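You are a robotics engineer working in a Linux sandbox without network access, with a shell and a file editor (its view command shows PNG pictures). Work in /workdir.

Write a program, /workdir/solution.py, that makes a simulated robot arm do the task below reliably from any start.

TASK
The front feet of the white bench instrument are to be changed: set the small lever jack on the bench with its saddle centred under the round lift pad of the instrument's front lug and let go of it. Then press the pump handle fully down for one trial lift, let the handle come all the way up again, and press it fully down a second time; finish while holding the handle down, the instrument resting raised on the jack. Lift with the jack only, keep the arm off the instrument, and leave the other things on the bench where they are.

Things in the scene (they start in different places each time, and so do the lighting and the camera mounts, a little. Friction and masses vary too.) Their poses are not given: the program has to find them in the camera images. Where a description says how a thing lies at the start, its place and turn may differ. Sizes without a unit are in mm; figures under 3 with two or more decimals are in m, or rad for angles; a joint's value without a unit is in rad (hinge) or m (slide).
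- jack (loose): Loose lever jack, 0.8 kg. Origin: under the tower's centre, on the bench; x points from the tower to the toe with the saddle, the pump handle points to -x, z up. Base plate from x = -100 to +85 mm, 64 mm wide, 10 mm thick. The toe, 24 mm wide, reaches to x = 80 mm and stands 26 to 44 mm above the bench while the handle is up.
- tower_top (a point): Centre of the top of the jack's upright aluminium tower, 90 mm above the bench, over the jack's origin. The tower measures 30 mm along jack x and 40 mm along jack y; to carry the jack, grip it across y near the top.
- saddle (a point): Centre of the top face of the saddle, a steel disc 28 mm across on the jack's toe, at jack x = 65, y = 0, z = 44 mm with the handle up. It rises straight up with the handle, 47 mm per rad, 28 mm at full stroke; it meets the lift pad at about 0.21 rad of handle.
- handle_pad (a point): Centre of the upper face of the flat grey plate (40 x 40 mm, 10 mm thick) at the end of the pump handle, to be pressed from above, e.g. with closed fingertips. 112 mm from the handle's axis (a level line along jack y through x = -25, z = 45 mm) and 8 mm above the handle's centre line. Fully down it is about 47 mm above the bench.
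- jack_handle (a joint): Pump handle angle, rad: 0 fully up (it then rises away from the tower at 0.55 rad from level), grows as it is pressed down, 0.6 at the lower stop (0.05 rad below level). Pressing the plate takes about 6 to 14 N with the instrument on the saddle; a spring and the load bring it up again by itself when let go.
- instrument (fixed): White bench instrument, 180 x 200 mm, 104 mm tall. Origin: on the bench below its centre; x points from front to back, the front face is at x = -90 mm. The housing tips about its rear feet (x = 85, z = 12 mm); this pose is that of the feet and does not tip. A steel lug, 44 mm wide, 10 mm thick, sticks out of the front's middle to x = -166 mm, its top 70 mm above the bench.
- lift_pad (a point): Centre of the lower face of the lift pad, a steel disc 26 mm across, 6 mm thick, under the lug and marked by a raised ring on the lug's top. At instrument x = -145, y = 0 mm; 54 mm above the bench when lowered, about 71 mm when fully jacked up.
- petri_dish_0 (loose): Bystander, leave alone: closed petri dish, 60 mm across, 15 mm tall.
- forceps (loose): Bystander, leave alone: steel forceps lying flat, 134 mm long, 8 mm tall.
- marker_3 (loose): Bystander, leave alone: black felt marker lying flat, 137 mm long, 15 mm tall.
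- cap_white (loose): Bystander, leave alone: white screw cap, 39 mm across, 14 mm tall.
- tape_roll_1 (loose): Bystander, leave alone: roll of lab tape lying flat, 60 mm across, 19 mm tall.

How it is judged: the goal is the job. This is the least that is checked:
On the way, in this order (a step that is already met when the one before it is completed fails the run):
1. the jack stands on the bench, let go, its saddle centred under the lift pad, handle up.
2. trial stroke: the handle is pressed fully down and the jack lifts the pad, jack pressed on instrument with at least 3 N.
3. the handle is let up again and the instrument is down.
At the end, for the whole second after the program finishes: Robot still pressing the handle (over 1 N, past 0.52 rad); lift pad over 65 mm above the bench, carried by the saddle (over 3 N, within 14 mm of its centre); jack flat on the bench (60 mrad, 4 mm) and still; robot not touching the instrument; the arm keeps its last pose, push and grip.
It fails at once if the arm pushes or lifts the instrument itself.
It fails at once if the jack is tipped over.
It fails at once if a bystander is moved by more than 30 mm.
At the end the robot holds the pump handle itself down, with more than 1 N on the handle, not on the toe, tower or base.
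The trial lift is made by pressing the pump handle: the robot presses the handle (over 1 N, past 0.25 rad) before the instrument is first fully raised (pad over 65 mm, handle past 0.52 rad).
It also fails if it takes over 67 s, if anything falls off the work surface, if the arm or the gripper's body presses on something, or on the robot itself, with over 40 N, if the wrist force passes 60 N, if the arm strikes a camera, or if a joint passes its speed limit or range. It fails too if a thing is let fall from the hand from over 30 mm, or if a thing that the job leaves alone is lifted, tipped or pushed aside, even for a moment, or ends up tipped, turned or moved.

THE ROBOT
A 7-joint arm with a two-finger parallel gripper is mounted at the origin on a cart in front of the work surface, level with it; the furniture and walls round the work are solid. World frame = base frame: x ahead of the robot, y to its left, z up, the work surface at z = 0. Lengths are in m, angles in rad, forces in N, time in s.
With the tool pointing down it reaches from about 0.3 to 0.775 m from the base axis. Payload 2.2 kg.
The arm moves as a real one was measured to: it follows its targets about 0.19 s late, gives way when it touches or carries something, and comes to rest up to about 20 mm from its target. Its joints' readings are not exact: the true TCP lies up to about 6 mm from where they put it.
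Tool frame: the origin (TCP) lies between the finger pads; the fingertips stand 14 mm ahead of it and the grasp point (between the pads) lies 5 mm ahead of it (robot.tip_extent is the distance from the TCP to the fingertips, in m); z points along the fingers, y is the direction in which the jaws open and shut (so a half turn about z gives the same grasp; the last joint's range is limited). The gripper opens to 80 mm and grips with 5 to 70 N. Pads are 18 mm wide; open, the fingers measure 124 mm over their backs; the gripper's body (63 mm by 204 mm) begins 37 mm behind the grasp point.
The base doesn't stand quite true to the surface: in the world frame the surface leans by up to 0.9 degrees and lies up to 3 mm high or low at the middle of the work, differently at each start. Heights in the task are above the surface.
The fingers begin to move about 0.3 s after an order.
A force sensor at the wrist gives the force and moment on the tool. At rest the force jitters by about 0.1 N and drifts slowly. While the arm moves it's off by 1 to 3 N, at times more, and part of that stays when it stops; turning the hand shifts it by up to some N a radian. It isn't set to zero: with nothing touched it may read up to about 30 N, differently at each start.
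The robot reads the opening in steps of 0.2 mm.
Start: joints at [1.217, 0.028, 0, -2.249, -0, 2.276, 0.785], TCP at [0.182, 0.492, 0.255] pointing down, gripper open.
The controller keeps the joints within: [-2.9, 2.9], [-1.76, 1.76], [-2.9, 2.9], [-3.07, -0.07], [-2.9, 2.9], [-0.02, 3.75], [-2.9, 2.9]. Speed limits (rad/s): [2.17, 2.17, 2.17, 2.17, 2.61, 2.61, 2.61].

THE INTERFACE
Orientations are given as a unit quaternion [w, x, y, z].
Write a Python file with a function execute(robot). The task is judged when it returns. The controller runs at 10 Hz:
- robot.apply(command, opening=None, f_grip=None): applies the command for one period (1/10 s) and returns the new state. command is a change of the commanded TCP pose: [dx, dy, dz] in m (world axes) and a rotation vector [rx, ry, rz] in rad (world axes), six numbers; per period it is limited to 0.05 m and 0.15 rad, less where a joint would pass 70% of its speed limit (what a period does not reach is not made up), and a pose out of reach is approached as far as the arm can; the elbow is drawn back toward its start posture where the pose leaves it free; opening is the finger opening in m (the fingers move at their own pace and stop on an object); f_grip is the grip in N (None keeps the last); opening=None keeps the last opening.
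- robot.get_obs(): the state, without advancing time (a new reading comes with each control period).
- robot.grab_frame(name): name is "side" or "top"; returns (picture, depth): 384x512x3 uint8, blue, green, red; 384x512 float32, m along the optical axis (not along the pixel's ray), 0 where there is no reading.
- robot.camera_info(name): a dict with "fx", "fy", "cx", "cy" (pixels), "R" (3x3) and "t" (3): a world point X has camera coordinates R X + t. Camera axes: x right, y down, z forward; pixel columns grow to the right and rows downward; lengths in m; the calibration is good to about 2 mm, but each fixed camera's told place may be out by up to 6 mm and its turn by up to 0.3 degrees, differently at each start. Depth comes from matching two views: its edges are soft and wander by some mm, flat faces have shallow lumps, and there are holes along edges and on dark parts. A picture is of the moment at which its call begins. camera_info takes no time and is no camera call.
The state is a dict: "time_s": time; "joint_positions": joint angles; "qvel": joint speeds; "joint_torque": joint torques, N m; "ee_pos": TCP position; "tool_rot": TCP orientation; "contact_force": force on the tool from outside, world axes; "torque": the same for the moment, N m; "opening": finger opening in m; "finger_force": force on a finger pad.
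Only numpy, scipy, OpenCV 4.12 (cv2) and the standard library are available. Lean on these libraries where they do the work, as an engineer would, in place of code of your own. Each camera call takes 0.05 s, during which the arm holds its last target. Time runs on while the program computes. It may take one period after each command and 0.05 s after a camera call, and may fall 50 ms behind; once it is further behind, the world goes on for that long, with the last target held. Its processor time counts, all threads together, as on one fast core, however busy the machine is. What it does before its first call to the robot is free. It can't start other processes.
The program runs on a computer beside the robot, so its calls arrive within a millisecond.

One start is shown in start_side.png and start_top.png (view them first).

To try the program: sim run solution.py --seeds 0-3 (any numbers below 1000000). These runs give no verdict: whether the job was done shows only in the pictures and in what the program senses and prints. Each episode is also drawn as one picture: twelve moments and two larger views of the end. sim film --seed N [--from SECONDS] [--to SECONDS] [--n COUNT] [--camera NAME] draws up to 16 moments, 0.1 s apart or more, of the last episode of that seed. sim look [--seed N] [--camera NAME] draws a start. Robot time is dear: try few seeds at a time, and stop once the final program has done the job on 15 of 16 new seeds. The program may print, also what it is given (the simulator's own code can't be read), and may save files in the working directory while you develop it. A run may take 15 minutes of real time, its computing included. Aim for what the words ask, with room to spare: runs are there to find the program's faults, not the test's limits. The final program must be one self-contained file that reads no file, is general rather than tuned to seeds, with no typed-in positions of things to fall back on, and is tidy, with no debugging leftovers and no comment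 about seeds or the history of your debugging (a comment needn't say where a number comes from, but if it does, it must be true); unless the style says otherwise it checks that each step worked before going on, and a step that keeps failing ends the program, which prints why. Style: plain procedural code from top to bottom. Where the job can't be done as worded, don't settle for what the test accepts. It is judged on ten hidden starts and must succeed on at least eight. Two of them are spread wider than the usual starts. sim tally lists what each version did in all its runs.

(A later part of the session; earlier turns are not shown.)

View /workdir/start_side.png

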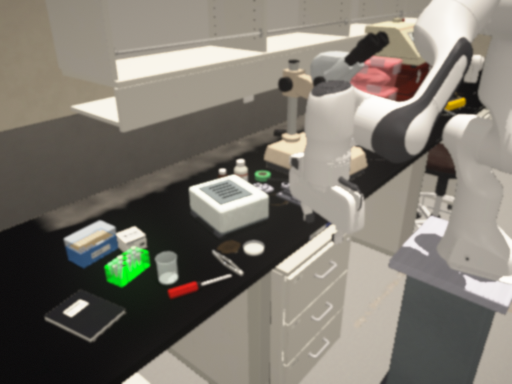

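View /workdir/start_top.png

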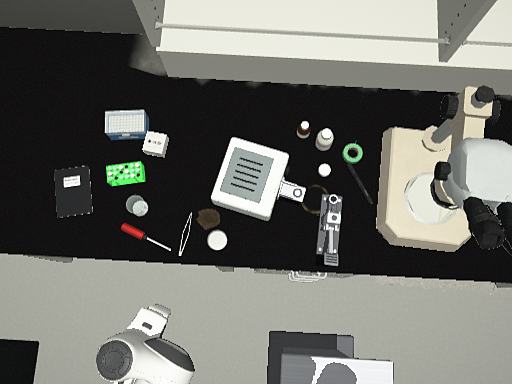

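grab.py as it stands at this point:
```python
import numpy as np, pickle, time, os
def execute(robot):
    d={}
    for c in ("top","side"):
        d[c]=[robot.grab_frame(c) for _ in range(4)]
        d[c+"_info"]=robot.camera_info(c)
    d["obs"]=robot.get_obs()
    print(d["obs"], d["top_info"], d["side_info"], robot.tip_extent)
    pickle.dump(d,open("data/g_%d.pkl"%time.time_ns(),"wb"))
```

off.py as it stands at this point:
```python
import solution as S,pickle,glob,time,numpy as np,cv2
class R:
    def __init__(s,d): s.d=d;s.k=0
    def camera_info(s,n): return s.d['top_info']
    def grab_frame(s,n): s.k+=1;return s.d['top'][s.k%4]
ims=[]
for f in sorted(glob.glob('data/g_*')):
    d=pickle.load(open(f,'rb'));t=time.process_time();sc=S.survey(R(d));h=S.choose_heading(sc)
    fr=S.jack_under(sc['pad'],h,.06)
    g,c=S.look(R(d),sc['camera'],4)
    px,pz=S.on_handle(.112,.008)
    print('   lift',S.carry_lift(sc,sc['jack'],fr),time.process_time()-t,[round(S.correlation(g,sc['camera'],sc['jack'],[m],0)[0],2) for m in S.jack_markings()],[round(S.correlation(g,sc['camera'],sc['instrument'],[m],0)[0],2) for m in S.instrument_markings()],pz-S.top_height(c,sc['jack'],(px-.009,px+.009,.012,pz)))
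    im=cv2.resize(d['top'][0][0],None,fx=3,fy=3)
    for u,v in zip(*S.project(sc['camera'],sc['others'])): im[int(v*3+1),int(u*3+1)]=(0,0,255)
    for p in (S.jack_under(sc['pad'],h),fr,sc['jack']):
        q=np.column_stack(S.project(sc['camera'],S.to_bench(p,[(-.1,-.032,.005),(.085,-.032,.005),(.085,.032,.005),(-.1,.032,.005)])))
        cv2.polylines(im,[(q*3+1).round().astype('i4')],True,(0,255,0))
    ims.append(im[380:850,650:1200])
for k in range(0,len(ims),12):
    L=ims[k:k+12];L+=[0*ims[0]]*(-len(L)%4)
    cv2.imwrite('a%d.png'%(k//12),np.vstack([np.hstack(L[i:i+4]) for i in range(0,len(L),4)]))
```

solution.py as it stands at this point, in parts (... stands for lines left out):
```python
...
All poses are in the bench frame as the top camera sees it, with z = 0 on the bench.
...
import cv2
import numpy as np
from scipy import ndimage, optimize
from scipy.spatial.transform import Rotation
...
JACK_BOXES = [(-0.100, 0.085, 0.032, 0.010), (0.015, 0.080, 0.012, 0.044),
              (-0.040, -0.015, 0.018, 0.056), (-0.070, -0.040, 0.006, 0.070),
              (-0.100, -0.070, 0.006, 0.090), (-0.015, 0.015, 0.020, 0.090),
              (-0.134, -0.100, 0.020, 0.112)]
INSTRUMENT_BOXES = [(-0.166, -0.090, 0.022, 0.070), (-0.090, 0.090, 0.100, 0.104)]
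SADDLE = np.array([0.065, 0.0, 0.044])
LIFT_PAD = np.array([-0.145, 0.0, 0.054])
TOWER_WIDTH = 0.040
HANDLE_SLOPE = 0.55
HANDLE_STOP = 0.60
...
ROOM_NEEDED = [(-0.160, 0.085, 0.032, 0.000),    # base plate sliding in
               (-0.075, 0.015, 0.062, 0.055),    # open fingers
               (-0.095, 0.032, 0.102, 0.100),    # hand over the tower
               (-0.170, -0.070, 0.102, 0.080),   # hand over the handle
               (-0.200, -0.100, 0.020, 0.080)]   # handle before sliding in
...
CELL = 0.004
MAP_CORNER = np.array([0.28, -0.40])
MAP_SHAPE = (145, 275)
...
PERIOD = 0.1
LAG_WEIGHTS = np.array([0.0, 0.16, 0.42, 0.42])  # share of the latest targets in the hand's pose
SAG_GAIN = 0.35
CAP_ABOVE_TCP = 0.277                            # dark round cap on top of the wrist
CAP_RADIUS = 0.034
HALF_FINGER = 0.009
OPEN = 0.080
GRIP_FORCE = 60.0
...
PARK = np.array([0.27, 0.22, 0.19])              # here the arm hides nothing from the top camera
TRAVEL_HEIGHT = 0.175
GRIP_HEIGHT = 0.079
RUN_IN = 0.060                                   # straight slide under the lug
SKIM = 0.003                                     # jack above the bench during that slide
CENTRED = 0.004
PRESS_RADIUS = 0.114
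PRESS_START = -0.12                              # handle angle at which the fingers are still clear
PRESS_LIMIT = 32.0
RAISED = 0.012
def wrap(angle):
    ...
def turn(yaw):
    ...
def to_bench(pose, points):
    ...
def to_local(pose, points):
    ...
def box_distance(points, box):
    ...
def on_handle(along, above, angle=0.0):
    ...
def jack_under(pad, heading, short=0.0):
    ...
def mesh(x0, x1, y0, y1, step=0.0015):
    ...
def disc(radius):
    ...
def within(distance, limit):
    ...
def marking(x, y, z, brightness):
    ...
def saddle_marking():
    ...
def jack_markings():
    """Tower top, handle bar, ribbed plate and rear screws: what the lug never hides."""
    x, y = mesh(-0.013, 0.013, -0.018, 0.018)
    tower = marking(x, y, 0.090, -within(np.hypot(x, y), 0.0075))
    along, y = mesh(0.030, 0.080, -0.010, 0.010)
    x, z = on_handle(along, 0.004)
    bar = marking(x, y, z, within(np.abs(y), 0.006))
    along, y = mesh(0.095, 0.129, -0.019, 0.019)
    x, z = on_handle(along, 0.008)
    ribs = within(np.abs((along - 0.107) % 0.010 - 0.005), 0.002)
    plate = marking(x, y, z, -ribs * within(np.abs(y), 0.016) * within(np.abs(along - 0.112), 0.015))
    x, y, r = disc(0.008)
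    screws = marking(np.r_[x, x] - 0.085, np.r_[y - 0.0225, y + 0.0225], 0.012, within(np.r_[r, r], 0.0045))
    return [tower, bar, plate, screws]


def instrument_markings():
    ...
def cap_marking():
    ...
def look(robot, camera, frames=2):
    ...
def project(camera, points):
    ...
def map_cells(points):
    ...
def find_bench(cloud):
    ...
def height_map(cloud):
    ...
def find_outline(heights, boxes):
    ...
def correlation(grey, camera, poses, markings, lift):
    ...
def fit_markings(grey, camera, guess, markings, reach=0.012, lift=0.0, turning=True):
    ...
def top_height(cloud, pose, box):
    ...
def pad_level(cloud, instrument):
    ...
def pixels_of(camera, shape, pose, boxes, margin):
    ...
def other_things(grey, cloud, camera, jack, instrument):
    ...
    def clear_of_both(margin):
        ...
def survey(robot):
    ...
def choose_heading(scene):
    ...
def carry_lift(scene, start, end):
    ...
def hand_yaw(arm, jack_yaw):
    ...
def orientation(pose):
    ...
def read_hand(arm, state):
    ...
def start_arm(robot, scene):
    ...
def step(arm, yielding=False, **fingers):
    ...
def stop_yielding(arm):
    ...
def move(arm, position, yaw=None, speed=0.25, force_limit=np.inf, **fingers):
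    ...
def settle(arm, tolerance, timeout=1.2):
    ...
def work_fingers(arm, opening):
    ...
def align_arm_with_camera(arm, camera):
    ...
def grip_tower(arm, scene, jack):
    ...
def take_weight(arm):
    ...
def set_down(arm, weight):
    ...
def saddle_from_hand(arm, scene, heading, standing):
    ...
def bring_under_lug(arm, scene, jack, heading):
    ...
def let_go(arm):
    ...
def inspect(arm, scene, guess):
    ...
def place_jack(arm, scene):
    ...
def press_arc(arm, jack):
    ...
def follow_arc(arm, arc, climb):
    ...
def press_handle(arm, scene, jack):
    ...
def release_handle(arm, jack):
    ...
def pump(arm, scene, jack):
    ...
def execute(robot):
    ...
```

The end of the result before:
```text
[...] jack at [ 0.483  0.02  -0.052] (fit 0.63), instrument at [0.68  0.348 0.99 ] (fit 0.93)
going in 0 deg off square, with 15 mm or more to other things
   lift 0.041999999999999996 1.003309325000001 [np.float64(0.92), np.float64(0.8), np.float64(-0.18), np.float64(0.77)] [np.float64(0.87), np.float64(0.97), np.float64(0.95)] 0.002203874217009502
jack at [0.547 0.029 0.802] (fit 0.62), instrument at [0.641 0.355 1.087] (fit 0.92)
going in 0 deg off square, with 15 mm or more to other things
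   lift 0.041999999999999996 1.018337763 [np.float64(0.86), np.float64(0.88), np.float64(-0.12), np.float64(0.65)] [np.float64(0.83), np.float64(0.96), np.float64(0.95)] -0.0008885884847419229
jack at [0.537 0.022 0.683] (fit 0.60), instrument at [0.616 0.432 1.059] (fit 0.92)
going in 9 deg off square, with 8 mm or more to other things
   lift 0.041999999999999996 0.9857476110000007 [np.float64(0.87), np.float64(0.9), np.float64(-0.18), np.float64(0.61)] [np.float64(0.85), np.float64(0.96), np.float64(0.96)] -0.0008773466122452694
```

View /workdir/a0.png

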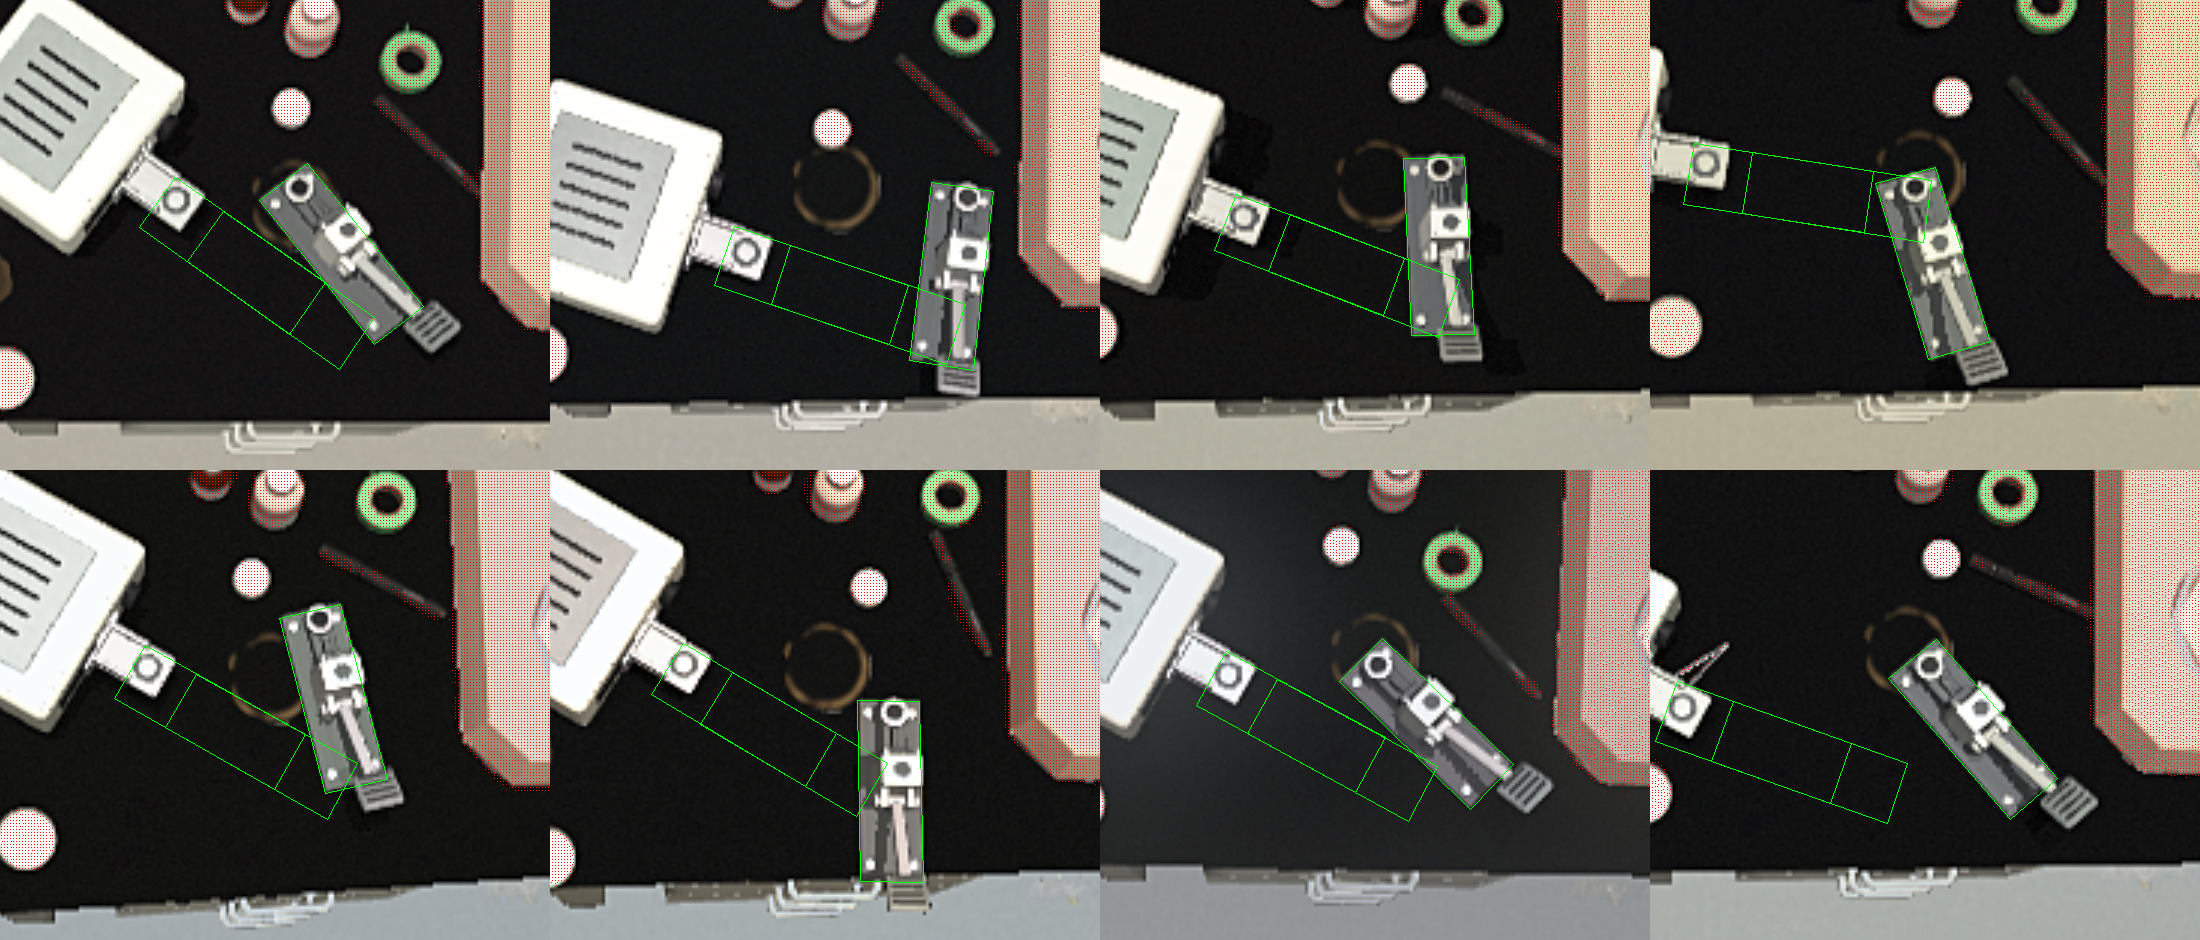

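```bash
cd /workdir; cat > v8.py <<'E'
import solution as S,pickle,glob,numpy as np,cv2
from scipy import ndimage
np.set_printoptions(linewidth=250,suppress=True,precision=0)
class R:
    def __init__(s,d): s.d=d;s.k=0
    def camera_info(s,n): return s.d['top_info']
    def grab_frame(s,n): s.k+=1;return s.d['top'][s.k%4]
A=[]
for f in sorted(glob.glob('data/g_*'))[:8]:
    d=pickle.load(open(f,'rb'));sc=S.survey(R(d));g,c=S.look(R(d),sc['camera'],4)
    j,_=S.fit_markings(g,sc['camera'],sc['jack'],S.jack_markings()[:2]+S.jack_markings()[3:]+[S.saddle_marking()])
    a,y=np.meshgrid(np.arange(.086,.140,.001),np.arange(-.026,.0261,.001));x,z=S.on_handle(a,.008)
    A.append(ndimage.map_coordinates(g,S.project(sc['camera'],S.to_bench(j,np.stack([x,y,z],-1)))[::-1],order=1))
M=np.mean(A,0);print(np.c_[a[0]*1e3,M[16:37].mean(0)].T);print(M[:,12:40].mean(1))
X,Y=np.meshgrid(np.arange(-.2,-.07,.0002),np.arange(.09,-.11,-.0002))
im=ndimage.map_coordinates(g,S.project(sc['camera'],S.to_bench(sc['instrument'],np.stack([X,Y,0*X+.005],-1)))[::-1],order=3)
im=cv2.cvtColor(np.clip(im,0,255).astype('u1'),cv2.COLOR_GRAY2BGR)
cv2.rectangle(im,(0,290),(375,610),(0,255,0))
cv2.imwrite('a.png',im)
E
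python3 v8.py | tail -4
```

View /workdir/a.png

```text
 [171. 168. 164. 161. 158. 153. 147. 137. 123. 109.  96.  87.  81.  82.  93. 111. 126. 133. 127. 113.  94.  81.  80.  94. 113. 129. 135. 128. 113.  94.  83.  82.  94. 113. 130. 138. 131. 113.  92.  79.  82.  99. 121. 144. 161. 171. 170. 160. 142.
  117.  87.  60.  43.  36.  36.]]
[ 31.  30.  29.  27.  26.  31.  51.  84. 117. 134. 136. 129. 119. 111. 107. 105. 105. 105. 106. 107. 107. 108. 108. 108. 108. 107. 107. 107. 107. 106. 106. 106. 106. 106. 106. 105. 106. 106. 107. 110. 119. 130. 139. 142. 136. 119.  95.  69.  49.
  36.  31.  33.  37.]
```

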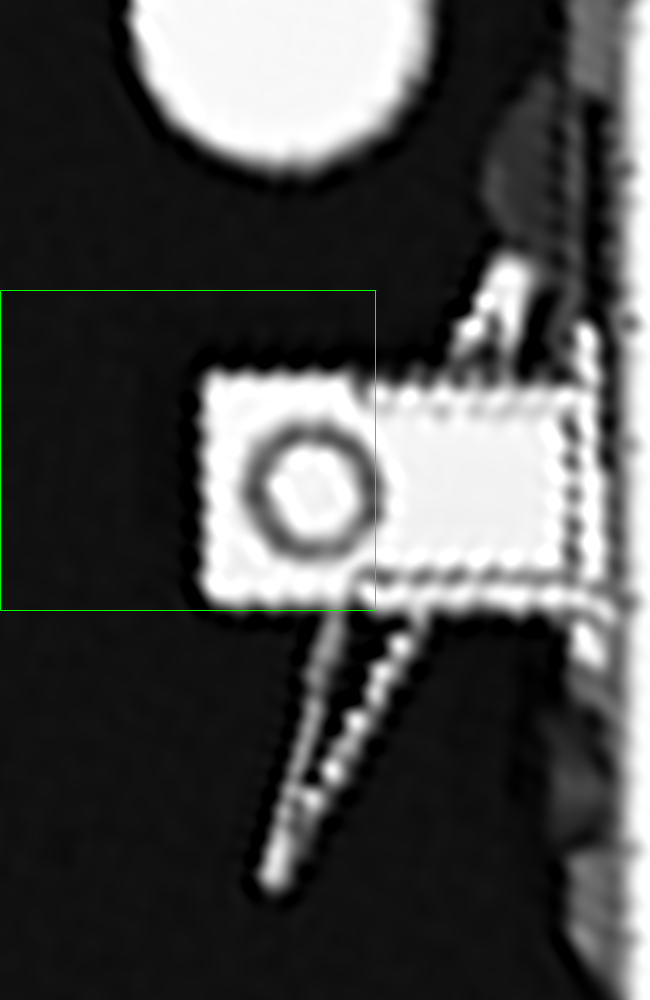

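```bash
cd /workdir; python3 - <<'E'
s=open('solution.py').read()
s=s.replace("""    ribs = within(np.abs((along - 0.107) % 0.010 - 0.005), 0.002)
    plate = marking(x, y, z, -ribs * within(np.abs(y), 0.016) * within(np.abs(along - 0.112), 0.015))""","""    ribs = within(np.abs((along - 0.112) % 0.009 - 0.0045), 0.002)
    plate = marking(x, y, z, -ribs * within(np.abs(y), 0.016))""")
open('solution.py','w').write(s)
E
sed -i '/print/d' grab.py; sim run grab.py --seeds 8-35 | tail -1; python3 off.py | sed 's/np.float64//g'
```

```bash
cd /workdir; python3 - <<'E'
import cv2,pickle,glob,numpy as np
L=[pickle.load(open(f,'rb'))['top'][0][0][110:290,150:410] for f in sorted(glob.glob('data/g_*'))[8:]]
cv2.imwrite('b.png',cv2.resize(np.vstack([np.hstack(L[i:i+4]) for i in range(0,28,4)]),None,fx=1.6,fy=1.6))
E
```

View /workdir/b.png

```text
28 run
jack at [0.568 0.039 0.649] (fit 0.82), instrument at [0.688 0.319 0.94 ] (fit 0.93)
going in 0 deg off square, with 15 mm or more to other things
   lift 0.041999999999999996 1.031466463 [(0.92), (0.93), (0.73), (0.66)] [(0.85), (0.96), (0.96)] 9.641295985435283e-06
jack at [ 0.523 -0.042 -0.167] (fit 0.83), instrument at [0.579 0.307 1.228] (fit 0.93)
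going in 0 deg off square, with 15 mm or more to other things
   lift 0.041999999999999996 1.0476281740000002 [(0.89), (0.88), (0.63), (0.87)] [(0.88), (0.97), (0.93)] -0.0003557155333385187
jack at [ 0.556  0.022 -0.008] (fit 0.86), instrument at [0.626 0.355 1.174] (fit 0.91)
going in 0 deg off square, with 15 mm or more to other things
   lift 0.041999999999999996 0.9885577479999998 [(0.93), (0.94), (0.68), (0.82)] [(0.83), (0.94), (0.95)] -0.0007647484081565042
jack at [0.521 0.079 0.261] (fit 0.81), instrument at [0.632 0.444 1.396] (fit 0.92)
going in 0 deg off square, with 15 mm or more to other things
   lift 0.041999999999999996 0.9752671259999994 [(0.91), (0.8), (0.71), (0.76)] [(0.86), (0.97), (0.95)] -0.0018278941642965174
jack at [0.586 0.022 0.151] (fit 0.80), instrument at [0.688 0.327 0.977] (fit 0.94)
going in 0 deg off square, with 15 mm or more to other things
   lift 0.041999999999999996 1.1220148390000002 [(0.91), (0.88), (0.58), (0.78)] [(0.88), (0.97), (0.97)] 0.0010185887326327192
jack at [ 0.484  0.02  -0.055] (fit 0.81), instrument at [0.68  0.348 0.99 ] (fit 0.93)
going in 0 deg off square, with 15 mm or more to other things
   lift 0.041999999999999996 1.0075873279999996 [(0.95), (0.81), (0.57), (0.82)] [(0.87), (0.97), (0.95)] 0.0023512219957810415
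jack at [0.548 0.03  0.8  ] (fit 0.83), instrument at [0.641 0.355 1.087] (fit 0.92)
going in 0 deg off square, with 15 mm or more to other things
   lift 0.041999999999999996 1.1469035380000001 [(0.92), (0.88), (0.72), (0.74)] [(0.83), (0.96), (0.95)] 0.0010642472028558059
jack at [0.538 0.023 0.68 ] (fit 0.82), instrument at [0.616 0.432 1.059] (fit 0.92)
going in 9 deg off square, with 8 mm or more to other things
   lift 0.041999999999999996 1.0594928780000004 [(0.94), (0.89), (0.71), (0.67)] [(0.85), (0.96), (0.96)] -0.0006123865016877672
jack at [0.547 0.06  0.093] (fit 0.80), instrument at [0.578 0.303 0.997] (fit 0.93)
going in 0 deg off square, with 15 mm or more to other things
   lift 0.126 1.0929779710000016 [(0.91), (0.97), (0.64), (0.61)] [(0.85), (0.96), (0.97)] -0.0014807761611256576
jack at [0.55  0.046 0.443] (fit 0.76), instrument at [0.633 0.386 1.077] (fit 0.93)
going in 0 deg off square, with 15 mm or more to other things
   lift 0.041999999999999996 0.9978156160000005 [(0.91), (0.8), (0.66), (0.58)] [(0.86), (0.97), (0.95)] -0.0019075383883852548
jack at [0.598 0.025 0.661] (fit 0.82), instrument at [0.654 0.4   1.277] (fit 0.92)
going in 0 deg off square, with 15 mm or more to other things
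   lift 0.041999999999999996 1.049612647 [(0.93), (0.93), (0.67), (0.68)] [(0.85), (0.97), (0.94)] 0.0014199206737851716
jack at [0.527 0.044 0.899] (fit 0.83), instrument at [0.612 0.286 0.891] (fit 0.93)
going in 0 deg off square, with 15 mm or more to other things
   lift 0.126 1.061322926999999 [(0.93), (0.9), (0.78), (0.67)] [(0.86), (0.97), (0.96)] -0.0030176505715278495
jack at [0.584 0.064 1.076] (fit 0.83), instrument at [0.596 0.344 0.982] (fit 0.93)
going in 0 deg off square, with 15 mm or more to other things
   lift 0.126 1.0444234440000013 [(0.93), (0.9), (0.73), (0.71)] [(0.83), (0.98), (0.97)] -0.00012926191254497565
jack at [0.525 0.07  0.617] (fit 0.81), instrument at [0.647 0.316 1.332] (fit 0.92)
going in 0 deg off square, with 15 mm or more to other things
   lift 0.041999999999999996 1.097513573999997 [(0.92), (0.76), (0.69), (0.78)] [(0.85), (0.96), (0.95)] 0.0008390988102861263
jack at [0.558 0.057 1.017] (fit 0.84), instrument at [0.619 0.372 1.176] (fit 0.92)
going in 0 deg off square, with 15 mm or more to other things
   lift 0.041999999999999996 1.0058174770000008 [(0.93), (0.85), (0.78), (0.78)] [(0.85), (0.97), (0.94)] -0.002230979446211215
jack at [ 0.525 -0.008  0.406] (fit 0.79), instrument at [0.639 0.407 1.195] (fit 0.93)
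going in 0 deg off square, with 15 mm or more to other things
   lift 0.041999999999999996 0.973648335 [(0.91), (0.87), (0.63), (0.65)] [(0.88), (0.97), (0.94)] -0.0005640901606841081
jack at [ 0.498 -0.003  0.568] (fit 0.83), instrument at [0.638 0.385 1.086] (fit 0.93)
going in 0 deg off square, with 15 mm or more to other things
   lift 0.041999999999999996 0.980410078000002 [(0.93), (0.9), (0.7), (0.7)] [(0.88), (0.96), (0.95)] -0.0020337426830855793
jack at [0.556 0.06  0.702] (fit 0.82), instrument at [0.614 0.344 1.011] (fit 0.93)
going in 0 deg off square, with 15 mm or more to other things
   lift 0.041999999999999996 1.0266579830000033 [(0.91), (0.89), (0.71), (0.71)] [(0.85), (0.97), (0.96)] 0.0008961120600620293
jack at [ 0.486 -0.002  0.287] (fit 0.81), instrument at [0.652 0.348 1.296] (fit 0.93)
going in 0 deg off square, with 15 mm or more to other things
   lift 0.041999999999999996 1.0374906369999977 [(0.93), (0.86), (0.62), (0.74)] [(0.86), (0.97), (0.95)] 0.003455851093655149
jack at [0.564 0.101 0.904] (fit 0.82), instrument at [0.701 0.322 1.16 ] (fit 0.92)
going in 0 deg off square, with 15 mm or more to other things
   lift 0.126 1.0483067519999985 [(0.9), (0.83), (0.74), (0.76)] [(0.85), (0.96), (0.94)] 0.0033600682454712483
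jack at [ 0.553 -0.013  0.435] (fit 0.79), instrument at [0.658 0.321 1.31 ] (fit 0.93)
going in 0 deg off square, with 15 mm or more to other things
   lift 0.041999999999999996 0.9970122240000023 [(0.87), (0.81), (0.61), (0.82)] [(0.86), (0.97), (0.95)] -0.0021471238446277158
jack at [0.538 0.044 0.695] (fit 0.73), instrument at [0.622 0.345 1.124] (fit 0.93)
going in 0 deg off square, with 15 mm or more to other things
   lift 0.041999999999999996 0.9713592409999983 [(0.88), (0.77), (0.66), (0.44)] [(0.88), (0.97), (0.95)] 7.179390789557871e-05
jack at [0.594 0.064 0.113] (fit 0.84), instrument at [0.642 0.378 0.982] (fit 0.93)
going in 0 deg off square, with 15 mm or more to other things
   lift 0.041999999999999996 1.0082949889999995 [(0.93), (0.95), (0.64), (0.79)] [(0.86), (0.97), (0.96)] 0.0017157636846406032
jack at [0.591 0.022 0.347] (fit 0.78), instrument at [0.643 0.33  1.173] (fit 0.92)
going in 0 deg off square, with 15 mm or more to other things
   lift 0.041999999999999996 1.020647443999998 [(0.91), (0.88), (0.6), (0.66)] [(0.84), (0.97), (0.96)] -0.00132551486743053
jack at [ 0.567  0.042 -0.124] (fit 0.84), instrument at [0.629 0.314 1.026] (fit 0.93)
going in 0 deg off square, with 15 mm or more to other things
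   lift 0.126 0.988347361999999 [(0.93), (0.94), (0.54), (0.88)] [(0.87), (0.97), (0.95)] -0.0005627351270493797
jack at [0.476 0.003 0.769] (fit 0.74), instrument at [0.606 0.324 1.041] (fit 0.92)
going in 0 deg off square, with 15 mm or more to other things
   lift 0.041999999999999996 0.9344558479999989 [(0.89), (0.92), (0.6), (0.42)] [(0.84), (0.96), (0.95)] 0.0009575536581210575
jack at [0.576 0.087 0.245] (fit 0.80), instrument at [0.621 0.357 1.267] (fit 0.93)
going in 0 deg off square, with 15 mm or more to other things
   lift 0.12599999999999997 1.006686865999999 [(0.92), (0.86), (0.61), (0.73)] [(0.88), (0.95), (0.94)] -0.001646947274167504
jack at [0.554 0.025 0.258] (fit 0.76), instrument at [0.674 0.341 0.966] (fit 0.94)
going in 0 deg off square, with 15 mm or more to other things
   lift 0.041999999999999996 1.0208470230000017 [(0.92), (0.86), (0.66), (0.48)] [(0.87), (0.97), (0.96)] 0.0030673714779994726
jack at [0.556 0.019 0.148] (fit 0.81), instrument at [0.668 0.373 1.147] (fit 0.93)
going in 0 deg off square, with 15 mm or more to other things
   lift 0.041999999999999996 0.9921041240000008 [(0.91), (0.87), (0.68), (0.75)] [(0.86), (0.97), (0.95)] 0.0003737255480639051
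jack at [0.516 0.03  0.509] (fit 0.79), instrument at [0.651 0.372 1.344] (fit 0.92)
going in 0 deg off square, with 15 mm or more to other things
   lift 0.041999999999999996 1.0225586050000004 [(0.93), (0.88), (0.69), (0.59)] [(0.85), (0.96), (0.94)] 0.00019422691418924387
jack at [0.602 0.074 0.111] (fit 0.83), instrument at [0.617 0.31  1.243] (fit 0.93)
going in 0 deg off square, with 15 mm or more to other things
   lift 0.126 1.0581497169999992 [(0.91), (0.93), (0.58), (0.85)] [(0.88), (0.97), (0.95)] -0.0006977936376676985
jack at [0.598 0.008 0.378] (fit 0.73), instrument at [0.612 0.426 1.153] (fit 0.92)
going in 0 deg off square, with 15 mm or more to other things
   lift 0.041999999999999996 1.0141311929999972 [(0.85), (0.88), (0.57), (0.48)] [(0.85), (0.98), (0.94)] 0.00018421362576533096
jack at [0.571 0.121 0.444] (fit 0.80), instrument at [0.612 0.37  1.2  ] (fit 0.93)
going in 0 deg off square, with 15 mm or more to other things
   lift 0.126 1.0400441900000033 [(0.95), (0.82), (0.66), (0.74)] [(0.85), (0.97), (0.96)] -0.0016245271331112865
jack at [0.573 0.086 0.659] (fit 0.76), instrument at [0.632 0.343 1.161] (fit 0.94)
going in 0 deg off square, with 15 mm or more to other things
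   lift 0.126 0.9734326849999988 [(0.92), (0.73), (0.68), (0.61)] [(0.87), (0.97), (0.96)] 0.0017329030334899825
jack at [0.516 0.086 0.715] (fit 0.81), instrument at [0.645 0.334 1.132] (fit 0.92)
going in 0 deg off square, with 15 mm or more to other things
   lift 0.041999999999999996 1.0028268339999968 [(0.92), (0.74), (0.7), (0.81)] [(0.85), (0.96), (0.95)] 0.0005476973152539755
jack at [ 0.503 -0.003  0.763] (fit 0.80), instrument at [0.617 0.339 1.261] (fit 0.91)
going in 0 deg off square, with 15 mm or more to other things
   lift 0.041999999999999996 1.0250181339999997 [(0.91), (0.92), (0.74), (0.52)] [(0.85), (0.93), (0.94)] 0.00015445703625413532
```

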